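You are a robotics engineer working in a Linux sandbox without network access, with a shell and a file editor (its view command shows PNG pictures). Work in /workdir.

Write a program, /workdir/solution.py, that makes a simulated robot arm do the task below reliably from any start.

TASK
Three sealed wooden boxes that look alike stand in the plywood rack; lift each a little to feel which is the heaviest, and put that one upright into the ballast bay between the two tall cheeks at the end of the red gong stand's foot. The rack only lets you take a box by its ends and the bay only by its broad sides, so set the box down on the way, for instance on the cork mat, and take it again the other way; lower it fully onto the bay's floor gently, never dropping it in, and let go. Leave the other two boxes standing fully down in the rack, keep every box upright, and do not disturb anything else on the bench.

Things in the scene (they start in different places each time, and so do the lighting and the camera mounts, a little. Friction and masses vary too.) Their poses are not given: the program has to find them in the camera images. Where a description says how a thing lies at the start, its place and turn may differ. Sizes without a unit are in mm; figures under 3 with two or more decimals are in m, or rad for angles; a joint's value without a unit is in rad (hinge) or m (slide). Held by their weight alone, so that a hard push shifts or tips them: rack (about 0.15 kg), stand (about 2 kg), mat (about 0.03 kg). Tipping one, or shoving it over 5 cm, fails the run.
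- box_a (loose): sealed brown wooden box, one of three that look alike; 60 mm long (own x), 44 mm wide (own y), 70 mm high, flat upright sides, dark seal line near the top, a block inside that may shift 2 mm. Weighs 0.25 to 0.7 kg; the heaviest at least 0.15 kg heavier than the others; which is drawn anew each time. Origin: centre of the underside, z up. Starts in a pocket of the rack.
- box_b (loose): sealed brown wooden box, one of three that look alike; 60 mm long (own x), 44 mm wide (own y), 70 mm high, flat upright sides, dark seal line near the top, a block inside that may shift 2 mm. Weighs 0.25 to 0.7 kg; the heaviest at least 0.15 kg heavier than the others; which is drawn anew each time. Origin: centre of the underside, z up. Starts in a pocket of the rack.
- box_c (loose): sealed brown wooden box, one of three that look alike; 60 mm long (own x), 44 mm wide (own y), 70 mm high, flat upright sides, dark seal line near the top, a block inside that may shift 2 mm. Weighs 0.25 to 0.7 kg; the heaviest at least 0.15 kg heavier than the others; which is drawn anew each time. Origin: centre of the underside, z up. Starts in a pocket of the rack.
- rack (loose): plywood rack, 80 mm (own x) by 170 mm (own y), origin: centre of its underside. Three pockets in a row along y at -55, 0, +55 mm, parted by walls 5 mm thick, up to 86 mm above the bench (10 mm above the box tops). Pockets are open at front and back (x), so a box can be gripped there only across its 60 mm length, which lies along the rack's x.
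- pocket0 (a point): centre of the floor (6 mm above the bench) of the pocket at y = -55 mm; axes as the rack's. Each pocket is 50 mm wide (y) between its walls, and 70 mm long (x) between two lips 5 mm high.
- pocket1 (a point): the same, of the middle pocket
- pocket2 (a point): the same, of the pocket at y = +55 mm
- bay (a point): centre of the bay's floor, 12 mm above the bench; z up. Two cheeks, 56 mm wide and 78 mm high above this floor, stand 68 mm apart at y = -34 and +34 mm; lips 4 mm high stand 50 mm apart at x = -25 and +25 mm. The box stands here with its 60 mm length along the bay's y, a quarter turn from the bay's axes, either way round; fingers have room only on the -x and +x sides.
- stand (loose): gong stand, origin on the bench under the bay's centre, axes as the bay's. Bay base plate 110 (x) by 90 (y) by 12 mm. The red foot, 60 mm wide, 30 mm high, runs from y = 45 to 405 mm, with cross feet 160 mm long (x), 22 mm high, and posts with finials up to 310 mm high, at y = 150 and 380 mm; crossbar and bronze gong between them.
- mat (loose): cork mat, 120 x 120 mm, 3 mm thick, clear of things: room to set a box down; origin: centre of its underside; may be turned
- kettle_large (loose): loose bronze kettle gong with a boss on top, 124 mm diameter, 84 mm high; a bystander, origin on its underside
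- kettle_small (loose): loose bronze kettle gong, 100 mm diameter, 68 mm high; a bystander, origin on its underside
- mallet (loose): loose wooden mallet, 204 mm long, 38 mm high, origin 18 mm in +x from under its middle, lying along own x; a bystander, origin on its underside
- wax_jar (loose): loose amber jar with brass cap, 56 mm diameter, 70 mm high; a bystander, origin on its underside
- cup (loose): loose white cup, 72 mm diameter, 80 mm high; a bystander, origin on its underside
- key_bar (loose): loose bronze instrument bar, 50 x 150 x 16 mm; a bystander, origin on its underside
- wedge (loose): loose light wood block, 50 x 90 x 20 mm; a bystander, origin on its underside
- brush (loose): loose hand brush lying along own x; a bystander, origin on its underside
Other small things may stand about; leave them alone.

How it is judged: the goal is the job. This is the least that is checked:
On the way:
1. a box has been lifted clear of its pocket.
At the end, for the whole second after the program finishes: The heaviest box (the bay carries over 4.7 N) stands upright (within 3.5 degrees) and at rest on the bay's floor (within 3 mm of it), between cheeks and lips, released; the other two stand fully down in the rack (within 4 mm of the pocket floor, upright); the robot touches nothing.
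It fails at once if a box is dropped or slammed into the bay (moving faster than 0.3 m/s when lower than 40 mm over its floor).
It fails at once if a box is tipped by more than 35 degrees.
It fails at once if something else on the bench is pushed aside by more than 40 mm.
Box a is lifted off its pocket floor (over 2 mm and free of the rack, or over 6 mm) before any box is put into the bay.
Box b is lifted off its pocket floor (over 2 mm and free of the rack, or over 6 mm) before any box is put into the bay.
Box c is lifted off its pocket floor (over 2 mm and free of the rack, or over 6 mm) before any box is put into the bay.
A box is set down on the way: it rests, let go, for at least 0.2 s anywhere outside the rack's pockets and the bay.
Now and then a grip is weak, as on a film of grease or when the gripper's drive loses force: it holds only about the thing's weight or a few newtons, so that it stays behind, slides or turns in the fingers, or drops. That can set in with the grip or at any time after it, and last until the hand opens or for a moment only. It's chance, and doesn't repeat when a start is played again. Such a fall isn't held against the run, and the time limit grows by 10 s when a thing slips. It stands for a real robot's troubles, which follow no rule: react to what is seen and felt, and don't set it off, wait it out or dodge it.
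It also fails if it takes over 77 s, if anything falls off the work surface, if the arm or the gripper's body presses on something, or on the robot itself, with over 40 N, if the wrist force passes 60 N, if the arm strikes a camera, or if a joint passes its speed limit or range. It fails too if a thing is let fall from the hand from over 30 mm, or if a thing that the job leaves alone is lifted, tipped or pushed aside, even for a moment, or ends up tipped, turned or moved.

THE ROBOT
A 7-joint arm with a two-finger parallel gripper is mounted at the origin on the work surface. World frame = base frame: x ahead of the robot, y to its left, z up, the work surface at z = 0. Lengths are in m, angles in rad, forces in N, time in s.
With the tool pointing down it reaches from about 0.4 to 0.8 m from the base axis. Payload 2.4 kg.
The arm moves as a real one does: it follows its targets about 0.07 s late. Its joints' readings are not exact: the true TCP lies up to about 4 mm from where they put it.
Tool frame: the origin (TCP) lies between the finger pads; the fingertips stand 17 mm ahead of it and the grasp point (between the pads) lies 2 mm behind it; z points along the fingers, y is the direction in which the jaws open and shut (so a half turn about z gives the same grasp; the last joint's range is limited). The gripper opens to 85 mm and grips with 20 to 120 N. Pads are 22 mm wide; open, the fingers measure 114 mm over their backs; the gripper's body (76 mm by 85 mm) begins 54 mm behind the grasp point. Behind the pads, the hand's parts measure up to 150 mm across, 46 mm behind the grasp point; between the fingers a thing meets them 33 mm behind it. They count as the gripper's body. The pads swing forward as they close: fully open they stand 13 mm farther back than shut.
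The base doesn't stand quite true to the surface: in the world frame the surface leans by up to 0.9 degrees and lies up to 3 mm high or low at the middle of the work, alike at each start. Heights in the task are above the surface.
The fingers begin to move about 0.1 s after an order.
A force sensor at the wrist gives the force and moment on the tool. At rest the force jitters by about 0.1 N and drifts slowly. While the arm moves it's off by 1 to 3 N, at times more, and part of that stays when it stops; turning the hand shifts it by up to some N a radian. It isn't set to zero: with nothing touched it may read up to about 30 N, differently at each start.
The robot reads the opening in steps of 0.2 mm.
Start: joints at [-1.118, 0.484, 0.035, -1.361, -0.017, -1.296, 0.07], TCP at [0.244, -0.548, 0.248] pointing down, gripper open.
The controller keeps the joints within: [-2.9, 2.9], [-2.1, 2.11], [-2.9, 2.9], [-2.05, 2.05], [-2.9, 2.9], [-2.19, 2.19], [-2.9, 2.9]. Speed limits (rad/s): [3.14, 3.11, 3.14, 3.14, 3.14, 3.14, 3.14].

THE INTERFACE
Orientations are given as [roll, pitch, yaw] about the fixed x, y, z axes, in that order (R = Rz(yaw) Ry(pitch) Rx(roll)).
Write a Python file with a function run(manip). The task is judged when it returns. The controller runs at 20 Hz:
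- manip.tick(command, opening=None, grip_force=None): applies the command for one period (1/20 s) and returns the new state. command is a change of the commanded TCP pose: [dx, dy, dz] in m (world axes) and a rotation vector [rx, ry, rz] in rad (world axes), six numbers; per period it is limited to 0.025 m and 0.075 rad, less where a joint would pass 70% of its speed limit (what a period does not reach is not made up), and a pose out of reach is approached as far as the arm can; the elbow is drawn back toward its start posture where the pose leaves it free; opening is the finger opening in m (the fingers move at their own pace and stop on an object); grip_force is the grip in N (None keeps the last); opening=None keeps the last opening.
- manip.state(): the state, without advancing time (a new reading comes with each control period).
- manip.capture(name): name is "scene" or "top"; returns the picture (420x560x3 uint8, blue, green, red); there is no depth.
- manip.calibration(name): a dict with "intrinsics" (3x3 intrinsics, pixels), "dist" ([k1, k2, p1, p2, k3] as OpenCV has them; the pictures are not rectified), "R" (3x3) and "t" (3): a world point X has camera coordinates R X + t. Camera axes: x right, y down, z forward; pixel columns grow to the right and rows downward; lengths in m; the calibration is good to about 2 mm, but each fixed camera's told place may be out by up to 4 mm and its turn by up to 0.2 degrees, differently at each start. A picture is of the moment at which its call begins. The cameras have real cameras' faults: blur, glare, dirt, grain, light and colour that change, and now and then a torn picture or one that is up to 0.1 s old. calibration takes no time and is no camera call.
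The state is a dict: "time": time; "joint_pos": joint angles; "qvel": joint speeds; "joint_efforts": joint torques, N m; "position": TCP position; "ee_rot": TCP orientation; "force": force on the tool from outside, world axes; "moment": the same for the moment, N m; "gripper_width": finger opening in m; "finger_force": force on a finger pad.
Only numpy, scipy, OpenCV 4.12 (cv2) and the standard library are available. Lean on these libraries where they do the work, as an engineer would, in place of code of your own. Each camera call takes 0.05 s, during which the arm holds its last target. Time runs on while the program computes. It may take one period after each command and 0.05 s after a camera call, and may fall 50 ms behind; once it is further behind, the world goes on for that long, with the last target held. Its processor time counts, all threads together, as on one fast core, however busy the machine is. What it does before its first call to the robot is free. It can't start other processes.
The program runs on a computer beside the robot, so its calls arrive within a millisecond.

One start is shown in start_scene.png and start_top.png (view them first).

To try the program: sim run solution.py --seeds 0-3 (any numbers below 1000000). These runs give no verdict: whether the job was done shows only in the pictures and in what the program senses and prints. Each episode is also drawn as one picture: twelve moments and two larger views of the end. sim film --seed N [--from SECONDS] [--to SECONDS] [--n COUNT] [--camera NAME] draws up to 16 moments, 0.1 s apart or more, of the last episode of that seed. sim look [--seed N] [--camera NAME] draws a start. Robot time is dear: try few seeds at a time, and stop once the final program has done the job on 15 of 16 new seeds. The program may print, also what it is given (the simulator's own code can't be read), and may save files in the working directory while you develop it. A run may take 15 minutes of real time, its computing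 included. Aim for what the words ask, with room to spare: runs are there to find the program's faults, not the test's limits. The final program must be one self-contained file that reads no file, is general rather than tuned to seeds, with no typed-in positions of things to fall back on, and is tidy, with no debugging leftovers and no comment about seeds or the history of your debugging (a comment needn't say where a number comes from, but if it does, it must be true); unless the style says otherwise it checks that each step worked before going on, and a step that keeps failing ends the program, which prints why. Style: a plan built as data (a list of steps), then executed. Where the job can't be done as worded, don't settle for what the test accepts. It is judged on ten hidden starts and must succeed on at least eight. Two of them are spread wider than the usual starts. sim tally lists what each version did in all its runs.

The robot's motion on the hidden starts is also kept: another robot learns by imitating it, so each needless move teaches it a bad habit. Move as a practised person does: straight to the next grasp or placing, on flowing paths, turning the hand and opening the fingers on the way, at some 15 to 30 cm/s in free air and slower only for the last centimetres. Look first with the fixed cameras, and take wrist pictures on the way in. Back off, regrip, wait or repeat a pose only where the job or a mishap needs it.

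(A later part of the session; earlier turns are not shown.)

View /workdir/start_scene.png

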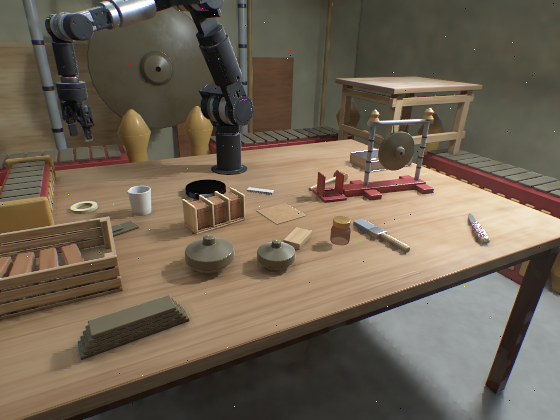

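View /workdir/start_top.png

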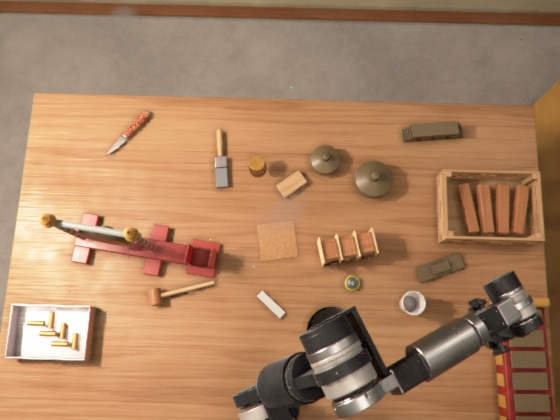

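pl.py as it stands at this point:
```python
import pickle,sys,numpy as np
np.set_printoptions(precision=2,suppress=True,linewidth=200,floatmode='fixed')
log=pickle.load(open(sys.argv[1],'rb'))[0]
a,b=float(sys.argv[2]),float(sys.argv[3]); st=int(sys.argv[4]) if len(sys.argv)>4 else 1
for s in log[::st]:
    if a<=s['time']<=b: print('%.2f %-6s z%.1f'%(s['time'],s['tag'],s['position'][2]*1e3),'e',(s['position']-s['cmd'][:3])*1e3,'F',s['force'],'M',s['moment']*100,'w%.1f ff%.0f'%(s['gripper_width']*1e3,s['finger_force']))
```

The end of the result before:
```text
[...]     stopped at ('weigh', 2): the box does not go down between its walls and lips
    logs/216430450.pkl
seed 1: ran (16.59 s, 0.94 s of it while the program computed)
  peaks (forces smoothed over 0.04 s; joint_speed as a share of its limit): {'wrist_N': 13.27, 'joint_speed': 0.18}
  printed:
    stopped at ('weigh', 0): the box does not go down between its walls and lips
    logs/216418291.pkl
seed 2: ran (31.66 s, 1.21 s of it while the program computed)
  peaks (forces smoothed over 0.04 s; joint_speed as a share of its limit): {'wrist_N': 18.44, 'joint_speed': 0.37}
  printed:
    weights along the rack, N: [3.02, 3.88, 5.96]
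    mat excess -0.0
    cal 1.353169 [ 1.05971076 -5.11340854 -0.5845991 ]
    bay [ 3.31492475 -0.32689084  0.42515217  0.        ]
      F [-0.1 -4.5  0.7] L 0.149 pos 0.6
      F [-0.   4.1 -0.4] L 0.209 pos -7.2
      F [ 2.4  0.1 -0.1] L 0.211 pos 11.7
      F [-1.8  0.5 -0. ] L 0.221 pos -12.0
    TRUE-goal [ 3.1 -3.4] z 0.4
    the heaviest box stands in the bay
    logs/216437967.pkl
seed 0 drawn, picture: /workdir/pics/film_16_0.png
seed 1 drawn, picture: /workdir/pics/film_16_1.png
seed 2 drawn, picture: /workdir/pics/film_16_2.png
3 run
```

```bash
cd /workdir; python3 pl.py logs/216418291.pkl 3.5 8.5; echo; python3 pl.py logs/216437967.pkl 21 25.5
```

View /workdir/pics/film_16_2.png

```text
3.54 weigh/take/move z97.9 e [ 1.32  2.35 12.02] F [  1.41 -11.07  -6.22] M [ 4.94 -5.61  5.95] w85.0 ff0
3.59 weigh/take/move z88.5 e [1.46 2.94 9.37] F [  1.91 -10.90  -6.60] M [ 5.86 -5.31  4.78] w85.0 ff0
3.64 weigh/take/move z80.9 e [0.87 2.51 7.05] F [  2.22 -11.20  -6.64] M [ 3.04 -1.79  5.72] w85.0 ff0
3.69 weigh/take/move z75.3 e [0.36 1.62 6.30] F [  1.23 -11.53  -5.89] M [1.90 0.61 4.26] w85.0 ff0
3.74 weigh/take/move z70.7 e [0.36 0.77 6.68] F [  2.07 -11.21  -5.10] M [ 4.58 -1.69  4.97] w85.0 ff0
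3.79 weigh/take/move z66.5 e [0.54 0.09 6.62] F [  2.15 -11.17  -5.02] M [ 2.70 -1.77  3.76] w85.0 ff0
3.84 weigh/take/move z62.3 e [ 0.46 -0.35  4.97] F [  1.73 -11.21  -5.49] M [ 2.27 -4.29  5.16] w85.0 ff0
3.89 weigh/take/move z58.9 e [ 0.08 -0.52  2.46] F [  1.58 -11.49  -5.67] M [ 1.76 -0.95  3.59] w85.0 ff0
3.94 weigh/take/grip z57.0 e [-0.26 -0.56  0.59] F [  1.53 -11.37  -6.05] M [ 2.01 -0.91  2.44] w85.0 ff0
3.99 weigh/take/grip z56.6 e [-0.30 -0.64  0.19] F [  1.65 -11.29  -5.19] M [ 2.93 -1.13  5.52] w85.0 ff0
4.04 weigh/take/grip z56.7 e [-0.29 -0.71  0.23] F [  1.66 -11.13  -5.03] M [ 3.26 -0.68  4.86] w79.5 ff0
4.09 weigh/take/grip z56.7 e [-0.33 -0.76  0.28] F [  1.77 -11.12  -4.98] M [ 2.09 -2.62  5.78] w72.8 ff0
4.14 weigh/take/grip z56.8 e [ 0.04 -0.72  0.40] F [  3.34 -10.50  -2.84] M [ 12.09 -31.14   3.92] w65.8 ff1
4.19 weigh/take/grip z56.9 e [ 0.22 -0.48  0.48] F [  0.70 -11.63  -3.77] M [ 2.09 38.85  5.85] w59.6 ff34
4.24 weigh/take/grip z56.9 e [ 0.17 -0.46  0.45] F [  2.41 -11.04  -0.75] M [9.48 6.33 2.33] w59.6 ff35
4.29 weigh  z56.9 e [ 0.15 -0.45 -0.34] F [  2.93 -11.47  -4.15] M [ -1.22 -19.02   6.93] w59.6 ff35
4.34 weigh  z56.9 e [-0.04 -0.39 -2.61] F [  2.58 -11.78  -7.71] M [ -2.42 -11.81   6.74] w59.6 ff35
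4.39 weigh  z57.5 e [-0.62  0.07 -4.69] F [  3.13 -11.04  -9.41] M [ 13.17 -38.31   3.79] w59.6 ff34
4.44 weigh  z59.4 e [-0.71  0.44 -5.43] F [  3.25 -11.02  -9.36] M [ 16.72 -38.70   2.86] w59.6 ff34
4.49 weigh  z62.3 e [-0.71  0.46 -4.79] F [  1.99 -10.71  -8.58] M [ 7.38 -4.67  4.07] w59.6 ff34
4.54 weigh  z65.4 e [-0.68  0.11 -2.52] F [  1.73 -11.20  -7.98] M [5.13 1.37 4.68] w59.6 ff34
4.59 weigh  z67.6 e [-0.23 -0.38 -0.30] F [  1.78 -11.54  -7.92] M [ 4.66 -2.03  3.32] w59.6 ff34
4.64 weigh  z68.5 e [ 0.07 -0.65  0.62] F [  1.96 -11.50  -8.08] M [ 3.72 -1.93  2.37] w59.6 ff34
4.69 weigh  z68.5 e [ 0.01 -0.62  0.64] F [  1.54 -11.44  -9.01] M [5.91 1.14 5.00] w59.6 ff34
4.74 weigh  z68.6 e [-0.02 -0.53  0.66] F [  1.94 -11.39  -8.58] M [ 4.47 -2.89  5.81] w59.6 ff34
4.79 weigh  z68.6 e [-0.03 -0.46  0.66] F [  1.65 -11.25  -8.54] M [ 7.40 -0.51  4.26] w59.6 ff34
4.84 weigh  z68.5 e [-0.05 -0.40  0.65] F [  1.66 -11.31  -8.83] M [ 5.21 -0.96  1.62] w59.6 ff34
4.89 weigh  z68.6 e [-0.06 -0.35  0.67] F [  1.69 -11.13  -8.68] M [ 5.35 -2.72  4.37] w59.6 ff34
4.94 weigh/seat/lower/carry z68.6 e [-0.08 -0.33  1.56] F [  1.91 -11.17  -8.64] M [ 5.65 -1.12  4.76] w59.6 ff34
4.99 weigh/seat/lower/carry z68.4 e [-0.12 -0.34  3.79] F [  1.16 -11.35  -7.89] M [8.31 2.17 4.42] w59.6 ff34
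5.04 weigh/seat/lower/carry z67.1 e [ 0.38 -0.55  5.29] F [  1.33 -11.14  -7.83] M [ 5.68 -1.07  4.31] w59.6 ff34
5.09 weigh/seat/lower/carry z64.9 e [ 1.15 -0.87  5.17] F [  1.80 -11.44  -7.32] M [ 1.20 -4.22  4.48] w59.6 ff33
5.14 weigh/seat/lower/carry z62.3 e [ 1.17 -0.78  3.35] F [  2.20 -11.58  -8.28] M [ 4.02 -4.00  4.49] w59.6 ff38
5.19 weigh/seat/lower/carry z60.1 e [ 0.68 -0.56  1.97] F [ 1.85 -9.59 -1.86] M [30.80 -6.25  6.45] w59.6 ff39
5.24 weigh/seat/lower/carry z59.9 e [ 0.67 -0.47  0.25] F [ 0.35 -9.42  7.15] M [ 1.11 44.00 -2.26] w59.6 ff40
5.29 weigh/seat/lower/carry z60.0 e [ 0.65 -0.53  0.37] F [  1.96 -10.67  -1.82] M [-0.23  0.03  5.29] w59.6 ff39
5.34 weigh/seat/bearing z60.0 e [ 0.64 -0.51  0.67] F [  2.35 -11.06  -2.56] M [-10.21  -6.01   6.22] w59.6 ff39
5.39 weigh/seat/bearing z60.1 e [ 0.64 -0.52  0.98] F [  2.26 -10.95  -2.55] M [-8.44 -5.85  6.03] w59.6 ff39
5.44 weigh/seat/bearing z60.1 e [ 0.64 -0.53  1.28] F [  2.07 -10.77  -1.95] M [-3.60  2.80  4.62] w59.6 ff39
5.49 weigh/seat/bearing z60.1 e [ 0.65 -0.54  1.58] F [  1.70 -10.53  -1.90] M [ 1.07 13.60  1.92] w59.6 ff39
5.54 weigh/seat/bearing z60.1 e [ 0.66 -0.55  1.88] F [  1.24 -10.16  -1.30] M [ 6.49 24.21  1.13] w59.6 ff39
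5.59 weigh/seat/bearing z60.0 e [ 0.65 -0.53  2.14] F [ 0.77 -9.47  1.92] M [12.93 36.47  0.12] w59.6 ff39
5.64 weigh/seat/bearing z60.0 e [ 0.65 -0.51  2.12] F [ 0.55 -9.36  2.98] M [13.85 44.30 -1.02] w59.6 ff39
5.69 weigh/seat/bearing z60.0 e [ 0.65 -0.51  2.12] F [ 0.42 -9.61  2.81] M [12.47 43.16 -1.60] w59.6 ff39
5.74 weigh/seat/bearing z60.0 e [ 0.65 -0.51  2.12] F [ 0.45 -9.49  2.54] M [11.36 40.82 -1.83] w59.6 ff39
5.79 weigh/seat/bearing/move_blind z60.0 e [ 0.64 -0.50 -1.99] F [  0.93 -10.10   1.46] M [ 2.32 31.99 -1.83] w59.6 ff39
5.84 weigh/seat/bearing/move_blind z60.3 e [ 0.35 -0.39 -1.69] F [  1.79 -11.62  -8.53] M [1.26 0.37 3.61] w59.6 ff38
5.89 weigh/seat/bearing/move_blind z60.5 e [-0.17  0.01 -1.45] F [  1.43 -10.94  -8.66] M [6.58 1.16 2.80] w59.6 ff38
5.94 weigh/seat/bearing/move_blind z60.5 e [-0.42  0.02 -1.46] F [  1.49 -11.19  -8.53] M [ 5.06 -0.45  2.26] w59.6 ff38
5.99 weigh/seat/bearing/move_blind z60.6 e [-0.54 -0.09 -1.44] F [  1.36 -11.33  -8.64] M [6.52 0.51 3.41] w59.6 ff38
6.04 weigh/seat/nudge z60.6 e [-1.19 -0.30 -1.42] F [  1.75 -11.57  -8.44] M [ 3.18 -2.40  4.66] w59.6 ff38
6.09 weigh/seat/nudge z60.8 e [-1.62 -0.30 -1.24] F [  1.54 -11.18  -8.85] M [2.82 1.32 3.59] w59.6 ff38
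6.14 weigh/seat/nudge z61.4 e [-1.56 -0.31 -0.64] F [  1.45 -11.07  -8.71] M [4.56 2.28 3.32] w59.6 ff38
6.19 weigh/seat/nudge z62.2 e [-1.09 -0.44  0.18] F [  1.63 -11.05  -8.65] M [ 3.69 -0.81  3.10] w59.6 ff38
6.24 weigh/seat/nudge z62.8 e [-0.65 -0.57  0.82] F [  1.66 -11.18  -8.32] M [ 4.51 -1.62  5.13] w59.6 ff38
6.29 weigh/seat/nudge z63.1 e [-0.45 -0.62  1.09] F [  1.71 -11.24  -8.62] M [ 5.45 -0.06  4.22] w59.6 ff38
6.34 weigh/seat/nudge z63.0 e [ 0.04 -0.52  1.05] F [  1.46 -11.14  -8.69] M [ 6.72 -3.29  4.69] w59.6 ff38
6.39 weigh/seat/nudge z62.8 e [ 0.25 -0.42  0.85] F [  1.59 -11.26  -8.61] M [ 4.99 -2.73  4.47] w59.6 ff38
6.44 weigh/seat/lower/carry z62.6 e [ 0.22 -0.31  1.45] F [  1.67 -11.22  -8.63] M [ 4.82 -0.82  4.01] w59.6 ff38
6.49 weigh/seat/lower/carry z62.1 e [ 0.12 -0.20  2.55] F [  1.64 -11.45  -8.48] M [ 5.00 -0.52  5.12] w59.6 ff38
6.54 weigh/seat/lower/carry z61.1 e [ 0.25 -0.12  2.35] F [  1.43 -11.11  -8.55] M [ 5.83 -0.30  2.31] w59.6 ff38
6.59 weigh/seat/lower/carry z60.1 e [ 0.55 -0.17  2.09] F [ 0.73 -8.37  0.88] M [36.54 33.22 -2.01] w59.6 ff39
6.64 weigh/seat/lower/carry z60.0 e [ 0.57 -0.14  0.31] F [ 0.17 -9.21  4.97] M [13.03 47.64 -0.66] w59.6 ff40
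6.69 weigh/seat/lower/carry z60.0 e [ 0.57 -0.17  0.37] F [ 1.35 -9.93  0.04] M [10.37 16.55  0.43] w59.6 ff39
6.74 weigh/seat/bearing z60.0 e [ 0.56 -0.17  0.38] F [ 1.68 -9.99 -0.89] M [11.05  9.37  0.63] w59.6 ff39
6.79 weigh/seat/bearing z60.0 e [ 0.56 -0.16  0.38] F [  1.98 -10.35  -1.22] M [2.57 7.98 5.97] w59.6 ff39
6.84 weigh/seat/bearing z60.0 e [ 0.55 -0.17  0.38] F [  2.25 -10.32  -1.29] M [ 7.08 -6.60  6.33] w59.6 ff39
6.89 weigh/seat/bearing/move_blind z60.1 e [ 0.54 -0.17 -1.98] F [  2.69 -10.89  -2.99] M [ -3.74 -16.39   8.73] w59.6 ff39
6.94 weigh/seat/bearing/move_blind z60.4 e [ 0.17 -0.11 -1.63] F [  1.66 -11.24  -8.64] M [3.27 1.40 4.73] w59.6 ff38
6.99 weigh/seat/bearing/move_blind z60.8 e [-0.24  0.04 -1.25] F [  1.58 -11.05  -8.61] M [8.08 0.82 5.66] w59.6 ff38
7.04 weigh/seat/bearing/move_blind z61.0 e [-0.31 -0.05 -1.07] F [  1.83 -11.24  -8.56] M [ 4.22 -0.11  4.36] w59.6 ff38
7.09 weigh/seat/bearing/move_blind z61.1 e [-0.35 -0.14 -0.98] F [  1.82 -11.37  -8.60] M [4.53 0.50 5.80] w59.6 ff38
7.14 weigh/seat/nudge z61.1 e [-0.92 -0.30 -0.89] F [  1.69 -11.29  -8.52] M [5.03 0.74 4.21] w59.6 ff38
7.19 weigh/seat/nudge z61.4 e [-1.29 -0.48 -0.62] F [  1.19 -11.29  -8.76] M [4.98 0.71 4.37] w59.6 ff38
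7.24 weigh/seat/nudge z62.1 e [-1.14 -0.66  0.01] F [  1.57 -11.43  -9.02] M [5.70 1.20 1.69] w59.6 ff38
7.29 weigh/seat/nudge z62.8 e [-0.75 -0.84  0.80] F [  1.67 -11.70  -8.71] M [6.11 0.22 3.49] w59.6 ff38
7.34 weigh/seat/nudge z63.4 e [-0.44 -0.97  1.38] F [  1.50 -11.25  -8.46] M [ 4.23 -2.65  3.95] w59.6 ff38
7.39 weigh/seat/nudge z63.6 e [-0.33 -1.00  1.57] F [  1.56 -11.56  -8.51] M [ 3.98 -2.22  2.87] w59.6 ff38
7.44 weigh/seat/nudge z63.5 e [ 0.08 -0.89  1.44] F [  1.55 -11.33  -8.36] M [ 5.17 -0.66  3.26] w59.6 ff38
7.49 weigh/seat/nudge z63.2 e [ 0.23 -0.77  1.15] F [  1.69 -11.38  -8.59] M [ 5.82 -2.14  3.49] w59.6 ff38
7.54 weigh/seat/lower/carry z62.9 e [ 0.18 -0.66  1.69] F [  1.49 -11.40  -8.53] M [ 3.94 -2.26  3.53] w59.6 ff38
7.59 weigh/seat/lower/carry z62.4 e [ 0.06 -0.54  2.79] F [  1.47 -11.40  -8.33] M [ 4.40 -0.38  4.26] w59.6 ff38
7.64 weigh/seat/lower/carry z61.3 e [ 0.21 -0.48  2.57] F [  1.36 -11.42  -8.49] M [ 3.88 -0.67  3.26] w59.6 ff38
7.69 weigh/seat/lower/carry z60.2 e [ 0.57 -0.48  2.22] F [  1.76 -11.52  -8.34] M [ 8.21 -0.14  4.92] w59.6 ff38
7.74 weigh/seat/lower/carry z59.9 e [ 0.62 -0.36  2.74] F [-1.10 -9.18  8.53] M [ 5.06 83.09 -2.34] w59.6 ff40
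7.79 weigh/seat/lower/carry z59.9 e [ 0.63 -0.35  0.41] F [-1.44 -9.90  6.94] M [-4.73 86.36 -4.61] w59.6 ff40
7.84 weigh/seat/lower/carry z60.0 e [ 0.63 -0.40  0.50] F [ -0.23 -11.23  -0.86] M [-16.59  50.84  -2.28] w59.6 ff39
7.89 weigh/seat/bearing z60.0 e [ 0.63 -0.39  0.81] F [ -0.13 -11.75  -1.74] M [-24.22  52.43  -0.03] w59.6 ff39
7.94 weigh/seat/bearing z60.0 e [ 0.63 -0.39  1.11] F [ -0.08 -11.69  -1.67] M [-24.38  52.09  -0.76] w59.6 ff39
7.99 weigh/seat/bearing z60.0 e [ 0.62 -0.40  1.42] F [  0.21 -11.26  -1.50] M [-16.48  45.44  -0.62] w59.6 ff39
8.04 weigh/seat/bearing z60.0 e [ 0.62 -0.44  1.73] F [  0.41 -10.60  -1.47] M [ 5.21 37.76  0.11] w59.6 ff39
8.09 weigh/seat/bearing z60.0 e [ 0.62 -0.44  2.01] F [ -0.25 -10.21  -0.10] M [ 7.41 54.21 -2.34] w59.6 ff39
8.14 weigh/seat/bearing z60.0 e [ 0.61 -0.40  1.97] F [-0.44 -9.63  2.47] M [12.52 65.14 -5.30] w59.6 ff39
8.19 weigh/seat/bearing z60.0 e [ 0.61 -0.39  1.96] F [-0.58 -9.55  2.44] M [ 9.29 65.74 -2.69] w59.6 ff39
8.24 weigh/seat/bearing z60.0 e [ 0.61 -0.39  1.96] F [-0.59 -9.76  2.25] M [ 9.51 63.77 -3.37] w59.6 ff39
8.29 weigh/seat/bearing/move_blind z60.0 e [ 0.61 -0.39 -1.99] F [-0.32 -9.91  1.44] M [ 4.79 58.77 -2.95] w59.6 ff39
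8.34 weigh/seat/bearing/move_blind z60.3 e [ 0.50 -0.37 -1.67] F [  1.77 -11.76  -8.67] M [-0.39  1.65  4.66] w59.6 ff38
8.39 weigh/seat/bearing/move_blind z60.6 e [ 0.22 -0.12 -1.39] F [  1.73 -11.27  -8.42] M [ 7.77 -1.02  3.33] w59.6 ff38
8.44 weigh/seat/bearing/move_blind z60.6 e [-0.04 -0.02 -1.39] F [  1.46 -11.26  -8.67] M [3.32 0.96 3.50] w59.6 ff38
8.49 weigh/seat/bearing/move_blind z60.6 e [-0.12  0.07 -1.39] F [  1.88 -11.20  -8.61] M [ 5.58 -1.87  3.26] w59.6 ff38

21.01 move_to_bay/seat/lower/carry z66.9 e [ 0.26 -0.28  0.42] F [ -1.31  -4.42 -19.63] M [ 4.68 35.07 -4.84] w43.6 ff32
21.06 move_to_bay/seat/lower/carry z66.8 e [ 0.26 -0.31  0.88] F [ -1.31  -4.39 -17.83] M [ 8.30 36.08 -6.37] w43.6 ff32
21.11 move_to_bay/seat/lower/carry z66.8 e [ 0.29 -0.33  0.37] F [ -2.45  -4.83 -15.07] M [ 8.00 60.56 -4.12] w43.6 ff32
21.16 move_to_bay/seat/lower/carry z66.9 e [ 0.32 -0.26  0.42] F [ -1.51  -4.50 -19.00] M [ 6.12 39.18 -5.49] w43.6 ff32
21.21 move_blind z66.9 e [ 0.30 -0.24 -1.76] F [ -0.88  -3.99 -22.00] M [ 7.77 21.55 -7.64] w43.6 ff32
21.26 move_blind z67.1 e [-0.08 -0.31 -1.54] F [ -1.25  -3.76 -22.84] M [ 6.92 27.04 -7.68] w43.6 ff31
21.31 move_blind z67.4 e [-0.37 -0.39 -1.29] F [ -1.23  -3.94 -22.95] M [ 6.22 27.34 -7.26] w43.6 ff31
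21.36 move_blind z67.6 e [-0.32 -0.36 -1.08] F [ -1.16  -3.95 -22.78] M [ 7.25 27.19 -6.12] w43.6 ff31
21.41 move_blind z67.8 e [-0.24 -0.35 -0.87] F [ -0.94  -4.14 -23.05] M [ 7.83 26.67 -6.10] w43.6 ff31
21.46 move_blind z68.0 e [-0.18 -0.37 -0.68] F [ -0.96  -4.06 -22.99] M [ 6.84 25.38 -8.02] w43.6 ff31
21.51        z68.2 e [-0.14 -0.68 -0.49] F [ -0.94  -4.08 -23.10] M [ 6.95 26.06 -6.32] w43.6 ff31
21.56        z68.4 e [-0.08 -0.83 -0.22] F [ -1.12  -4.16 -23.08] M [ 5.20 26.58 -6.94] w43.6 ff31
21.61        z68.8 e [ 0.04 -0.78  0.11] F [ -1.13  -4.12 -23.18] M [ 7.44 26.14 -3.49] w43.6 ff31
21.66        z69.1 e [ 0.16 -0.66  0.46] F [ -1.05  -4.11 -22.81] M [ 9.24 25.11 -6.42] w43.6 ff31
21.71        z69.4 e [ 0.19 -0.93  0.77] F [ -1.01  -5.60 -23.07] M [-16.55  26.00  -3.57] w43.6 ff31
21.76        z69.6 e [ 0.25 -1.23  0.97] F [ -1.09  -6.31 -23.21] M [-30.32  27.91  -2.88] w43.6 ff31
21.81        z69.6 e [ 0.25 -1.52  0.98] F [ -1.47  -7.08 -22.68] M [-39.93  34.22   2.70] w43.6 ff31
21.86        z69.6 e [ 0.28 -1.52  0.91] F [ -1.34  -7.98 -22.19] M [-52.74  31.30   2.01] w43.6 ff31
21.91        z69.5 e [ 0.33 -1.52  0.80] F [ -1.26  -8.33 -22.34] M [-56.82  31.50   1.26] w43.6 ff31
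21.96        z69.3 e [ 0.34 -1.52  0.69] F [ -1.07  -8.52 -22.23] M [-59.95  28.08  -0.82] w43.6 ff31
22.01        z69.3 e [ 0.33 -1.51  0.61] F [ -0.92  -8.91 -22.09] M [-63.87  27.28  -0.42] w43.6 ff31
22.06 move_blind z69.2 e [0.34 0.57 0.56] F [ -0.28  -7.06 -23.14] M [-36.30  17.28  -4.21] w43.6 ff31
22.11 move_blind z69.2 e [0.39 0.57 0.52] F [ -1.43  -5.70 -23.06] M [-16.16  32.34  -3.05] w43.6 ff31
22.16 move_blind z69.2 e [0.57 0.57 0.54] F [ -1.30  -5.34 -22.98] M [-9.33 26.74 -5.03] w43.6 ff31
22.21 move_blind z69.2 e [0.58 0.58 0.57] F [ -0.75  -5.10 -23.02] M [-11.13  23.22  -4.09] w43.6 ff31
22.26 move_blind z69.3 e [0.52 0.58 0.60] F [ -0.85  -5.04 -22.98] M [-5.98 23.94 -5.32] w43.6 ff31
22.31 move_blind z69.3 e [0.42 0.58 0.63] F [ -0.78  -4.58 -22.92] M [-2.91 23.44 -5.48] w43.6 ff31
22.36        z69.3 e [0.32 0.88 0.65] F [ -1.03  -4.33 -22.92] M [ 2.89 26.31 -5.98] w43.6 ff31
22.41        z69.3 e [0.31 1.12 0.68] F [ -1.06  -4.18 -22.88] M [ 8.49 28.52 -6.73] w43.6 ff31
22.46        z69.3 e [0.32 1.15 0.64] F [ -1.03  -4.07 -22.79] M [ 8.42 25.06 -5.46] w43.6 ff31
22.51        z69.2 e [0.23 0.93 0.53] F [ -1.05  -4.04 -22.90] M [ 7.49 25.35 -6.49] w43.6 ff31
22.56        z69.1 e [0.13 0.65 0.39] F [ -0.97  -4.14 -23.04] M [ 7.41 26.56 -6.82] w43.6 ff31
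22.61        z68.9 e [0.09 0.43 0.29] F [ -1.09  -4.26 -22.91] M [ 5.85 25.00 -5.14] w43.6 ff31
22.66        z68.9 e [0.07 0.29 0.21] F [ -0.99  -4.10 -22.99] M [ 5.92 25.90 -6.83] w43.6 ff31
22.71        z68.8 e [0.07 0.20 0.14] F [ -1.11  -3.96 -22.82] M [ 7.94 25.32 -7.19] w43.6 ff31
22.76        z68.7 e [0.06 0.13 0.09] F [ -1.13  -4.14 -22.81] M [ 7.83 24.59 -6.47] w43.6 ff31
22.81        z68.7 e [0.05 0.08 0.03] F [ -0.98  -3.96 -22.97] M [ 7.44 24.65 -5.10] w43.6 ff31
22.86        z68.6 e [ 0.03  0.04 -0.03] F [ -1.09  -3.84 -22.90] M [ 6.69 26.87 -6.64] w43.6 ff31
22.91        z68.6 e [ 0.01 -0.00 -0.09] F [ -1.18  -4.04 -22.96] M [ 8.14 25.90 -5.57] w43.6 ff31
22.96        z68.5 e [-0.01 -0.03 -0.15] F [ -1.30  -3.83 -23.12] M [ 9.86 24.69 -6.57] w43.6 ff31
23.01        z68.5 e [-0.03 -0.05 -0.18] F [ -1.18  -3.92 -23.03] M [ 6.18 24.47 -6.45] w43.6 ff31
23.06        z68.5 e [-0.02 -0.06 -0.11] F [ -1.13  -4.04 -22.91] M [ 7.23 25.94 -6.62] w43.6 ff31
23.11        z68.7 e [ 0.01 -0.04  0.00] F [ -1.14  -4.16 -22.85] M [ 5.83 24.70 -6.15] w43.6 ff31
23.16        z68.8 e [ 0.05 -0.02  0.11] F [ -1.07  -3.97 -22.73] M [ 6.32 26.88 -7.87] w43.6 ff31
23.21        z68.9 e [ 0.08 -0.00  0.20] F [ -0.95  -3.85 -22.94] M [ 6.97 23.92 -7.48] w43.6 ff31
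23.26        z68.9 e [0.10 0.01 0.26] F [ -1.13  -3.91 -22.96] M [ 4.81 24.45 -4.29] w43.6 ff31
23.31        z69.0 e [0.10 0.01 0.29] F [ -1.00  -3.88 -22.83] M [ 8.39 25.72 -5.22] w43.6 ff31
23.36        z69.0 e [0.10 0.01 0.32] F [ -0.97  -3.72 -22.86] M [ 6.86 24.29 -6.57] w43.6 ff31
23.41        z69.0 e [0.10 0.01 0.33] F [ -0.97  -3.75 -22.93] M [ 5.94 24.89 -5.26] w43.6 ff31
23.46        z69.0 e [0.10 0.01 0.34] F [ -1.09  -3.92 -22.78] M [ 8.74 24.18 -7.56] w43.6 ff31
23.51        z69.0 e [0.11 0.21 0.35] F [ -1.21  -3.07 -22.89] M [26.22 25.55 -4.72] w43.6 ff31
23.56        z69.0 e [0.10 0.46 0.37] F [ -1.01  -2.77 -23.00] M [38.42 24.31 -4.19] w43.6 ff31
23.61        z69.0 e [0.09 0.71 0.39] F [ -1.01  -1.95 -23.09] M [51.30 25.32 -1.57] w43.6 ff31
23.66        z69.1 e [0.08 0.66 0.41] F [ -1.10  -1.53 -23.35] M [63.66 24.76 -1.81] w43.6 ff31
23.71        z69.1 e [0.07 0.64 0.43] F [ -0.97  -1.19 -23.55] M [71.55 20.78 -1.76] w43.6 ff31
23.76        z69.1 e [0.04 0.63 0.46] F [ -0.74  -0.70 -23.36] M [78.86 17.04  0.51] w43.6 ff31
23.81        z69.1 e [0.01 0.61 0.49] F [ -0.70  -0.57 -23.29] M [85.59 14.16  1.22] w43.6 ff31
23.86 move_blind z69.2 e [-0.25 -6.99  0.55] F [ -0.31  -4.47 -23.19] M [13.14 13.72 -4.18] w43.6 ff31
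23.91 move_blind z69.4 e [-0.79 -4.57  0.74] F [ -2.50  -4.44 -22.82] M [ 2.93 42.52 -5.13] w43.6 ff32
23.96 move_blind z69.5 e [-0.17 -1.51  0.87] F [ -0.57  -3.00 -22.88] M [25.12 16.73 -5.39] w43.6 ff31
24.01 move_blind z69.5 e [ 0.15 -0.27  0.85] F [ -0.72  -3.55 -23.02] M [15.98 20.54 -7.07] w43.6 ff31
24.06 move_blind z69.3 e [ 0.01 -0.07  0.67] F [ -1.17  -4.13 -23.04] M [ 9.42 25.14 -5.77] w43.6 ff31
24.11 move_blind z69.3 e [-0.08 -0.21  0.61] F [ -0.94  -3.85 -22.80] M [ 9.93 27.27 -6.61] w43.6 ff31
24.16        z69.2 e [ 0.29 -0.51  0.58] F [ -0.96  -4.08 -22.93] M [ 7.14 26.28 -5.70] w43.6 ff31
24.21        z69.3 e [ 0.67 -0.74  0.63] F [ -0.89  -4.13 -22.74] M [ 5.83 23.92 -6.69] w43.6 ff31
24.26        z69.3 e [ 0.89 -0.75  0.65] F [ -0.81  -4.21 -23.05] M [ 6.01 23.82 -6.84] w43.6 ff31
24.31        z69.3 e [ 0.99 -0.58  0.65] F [ -1.03  -4.27 -23.13] M [ 7.27 24.53 -6.94] w43.6 ff31
24.36        z69.3 e [ 1.07 -0.40  0.65] F [ -0.77  -3.88 -22.70] M [ 9.08 23.21 -7.44] w43.6 ff31
24.41        z69.1 e [ 0.90 -0.39  0.46] F [ -1.07  -4.29 -22.83] M [ 8.48 25.75 -4.96] w43.6 ff31
24.46        z68.8 e [ 0.68 -0.42  0.14] F [ -0.82  -4.11 -22.76] M [ 6.70 25.28 -7.18] w43.6 ff31
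24.51        z68.5 e [ 0.49 -0.49 -0.19] F [ -0.92  -4.35 -22.94] M [ 4.91 13.51 -3.50] w43.6 ff31
24.56        z68.4 e [ 0.74 -0.51 -0.29] F [  0.52  -4.07 -22.77] M [ 7.38 -3.39 -4.90] w43.6 ff32
24.61        z68.5 e [ 0.98 -0.51 -0.18] F [  1.19  -4.20 -23.41] M [  5.52 -21.46  -1.82] w43.6 ff31
24.66        z68.6 e [ 1.05 -0.53 -0.02] F [  1.06  -4.19 -23.11] M [  6.15 -17.95  -1.72] w43.6 ff31
24.71        z68.8 e [ 0.96 -0.52  0.11] F [  0.64  -4.33 -23.20] M [  7.12 -19.44  -3.24] w43.6 ff31
24.76        z68.9 e [ 0.86 -0.49  0.20] F [  0.92  -4.10 -23.46] M [  6.65 -20.82  -6.19] w43.6 ff31
24.81        z68.9 e [ 0.80 -0.46  0.26] F [  1.08  -4.03 -23.39] M [  6.39 -22.41 -10.27] w43.6 ff31
24.86        z69.0 e [ 0.78 -0.44  0.32] F [  1.11  -4.16 -23.21] M [  6.47 -23.08 -10.23] w43.6 ff31
24.91        z69.0 e [ 0.74 -0.42  0.36] F [  1.16  -3.88 -23.28] M [  5.67 -25.47 -12.23] w43.6 ff31
24.96        z69.0 e [ 0.69 -0.40  0.38] F [  1.34  -3.94 -23.42] M [  8.59 -22.64 -11.47] w43.6 ff31
25.01        z69.0 e [ 0.64 -0.37  0.38] F [  1.25  -3.86 -23.16] M [  6.99 -24.62 -11.19] w43.6 ff31
25.06        z69.0 e [ 0.60 -0.35  0.38] F [  1.17  -4.02 -23.37] M [  9.21 -22.96  -9.72] w43.6 ff31
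25.11        z69.0 e [ 0.57 -0.33  0.38] F [  1.31  -3.92 -23.55] M [  8.78 -22.77 -12.34] w43.6 ff31
25.16        z69.0 e [ 0.55 -0.31  0.38] F [  1.32  -3.92 -23.37] M [ 10.68 -21.69 -12.70] w43.6 ff31
25.21        z69.0 e [ 0.53 -0.30  0.38] F [  1.25  -3.89 -23.35] M [ 10.80 -23.04 -12.56] w43.6 ff31
25.26        z69.0 e [ 0.51 -0.28  0.38] F [  1.42  -3.87 -23.39] M [ 10.89 -24.42 -10.56] w43.6 ff31
25.31        z69.0 e [ 0.50 -0.27  0.38] F [  1.39  -3.76 -23.68] M [ 12.24 -24.21 -12.64] w43.6 ff31
25.36        z69.0 e [ 0.50 -0.26  0.39] F [  1.13  -3.80 -23.50] M [ 14.69 -23.53 -12.09] w43.6 ff31
25.41        z69.0 e [ 0.49 -0.26  0.39] F [  1.14  -3.65 -23.37] M [ 14.12 -24.51 -13.08] w43.6 ff31
25.46        z69.0 e [ 0.49 -0.25  0.39] F [  1.23  -3.76 -23.33] M [ 13.27 -24.84 -13.39] w43.6 ff31
```

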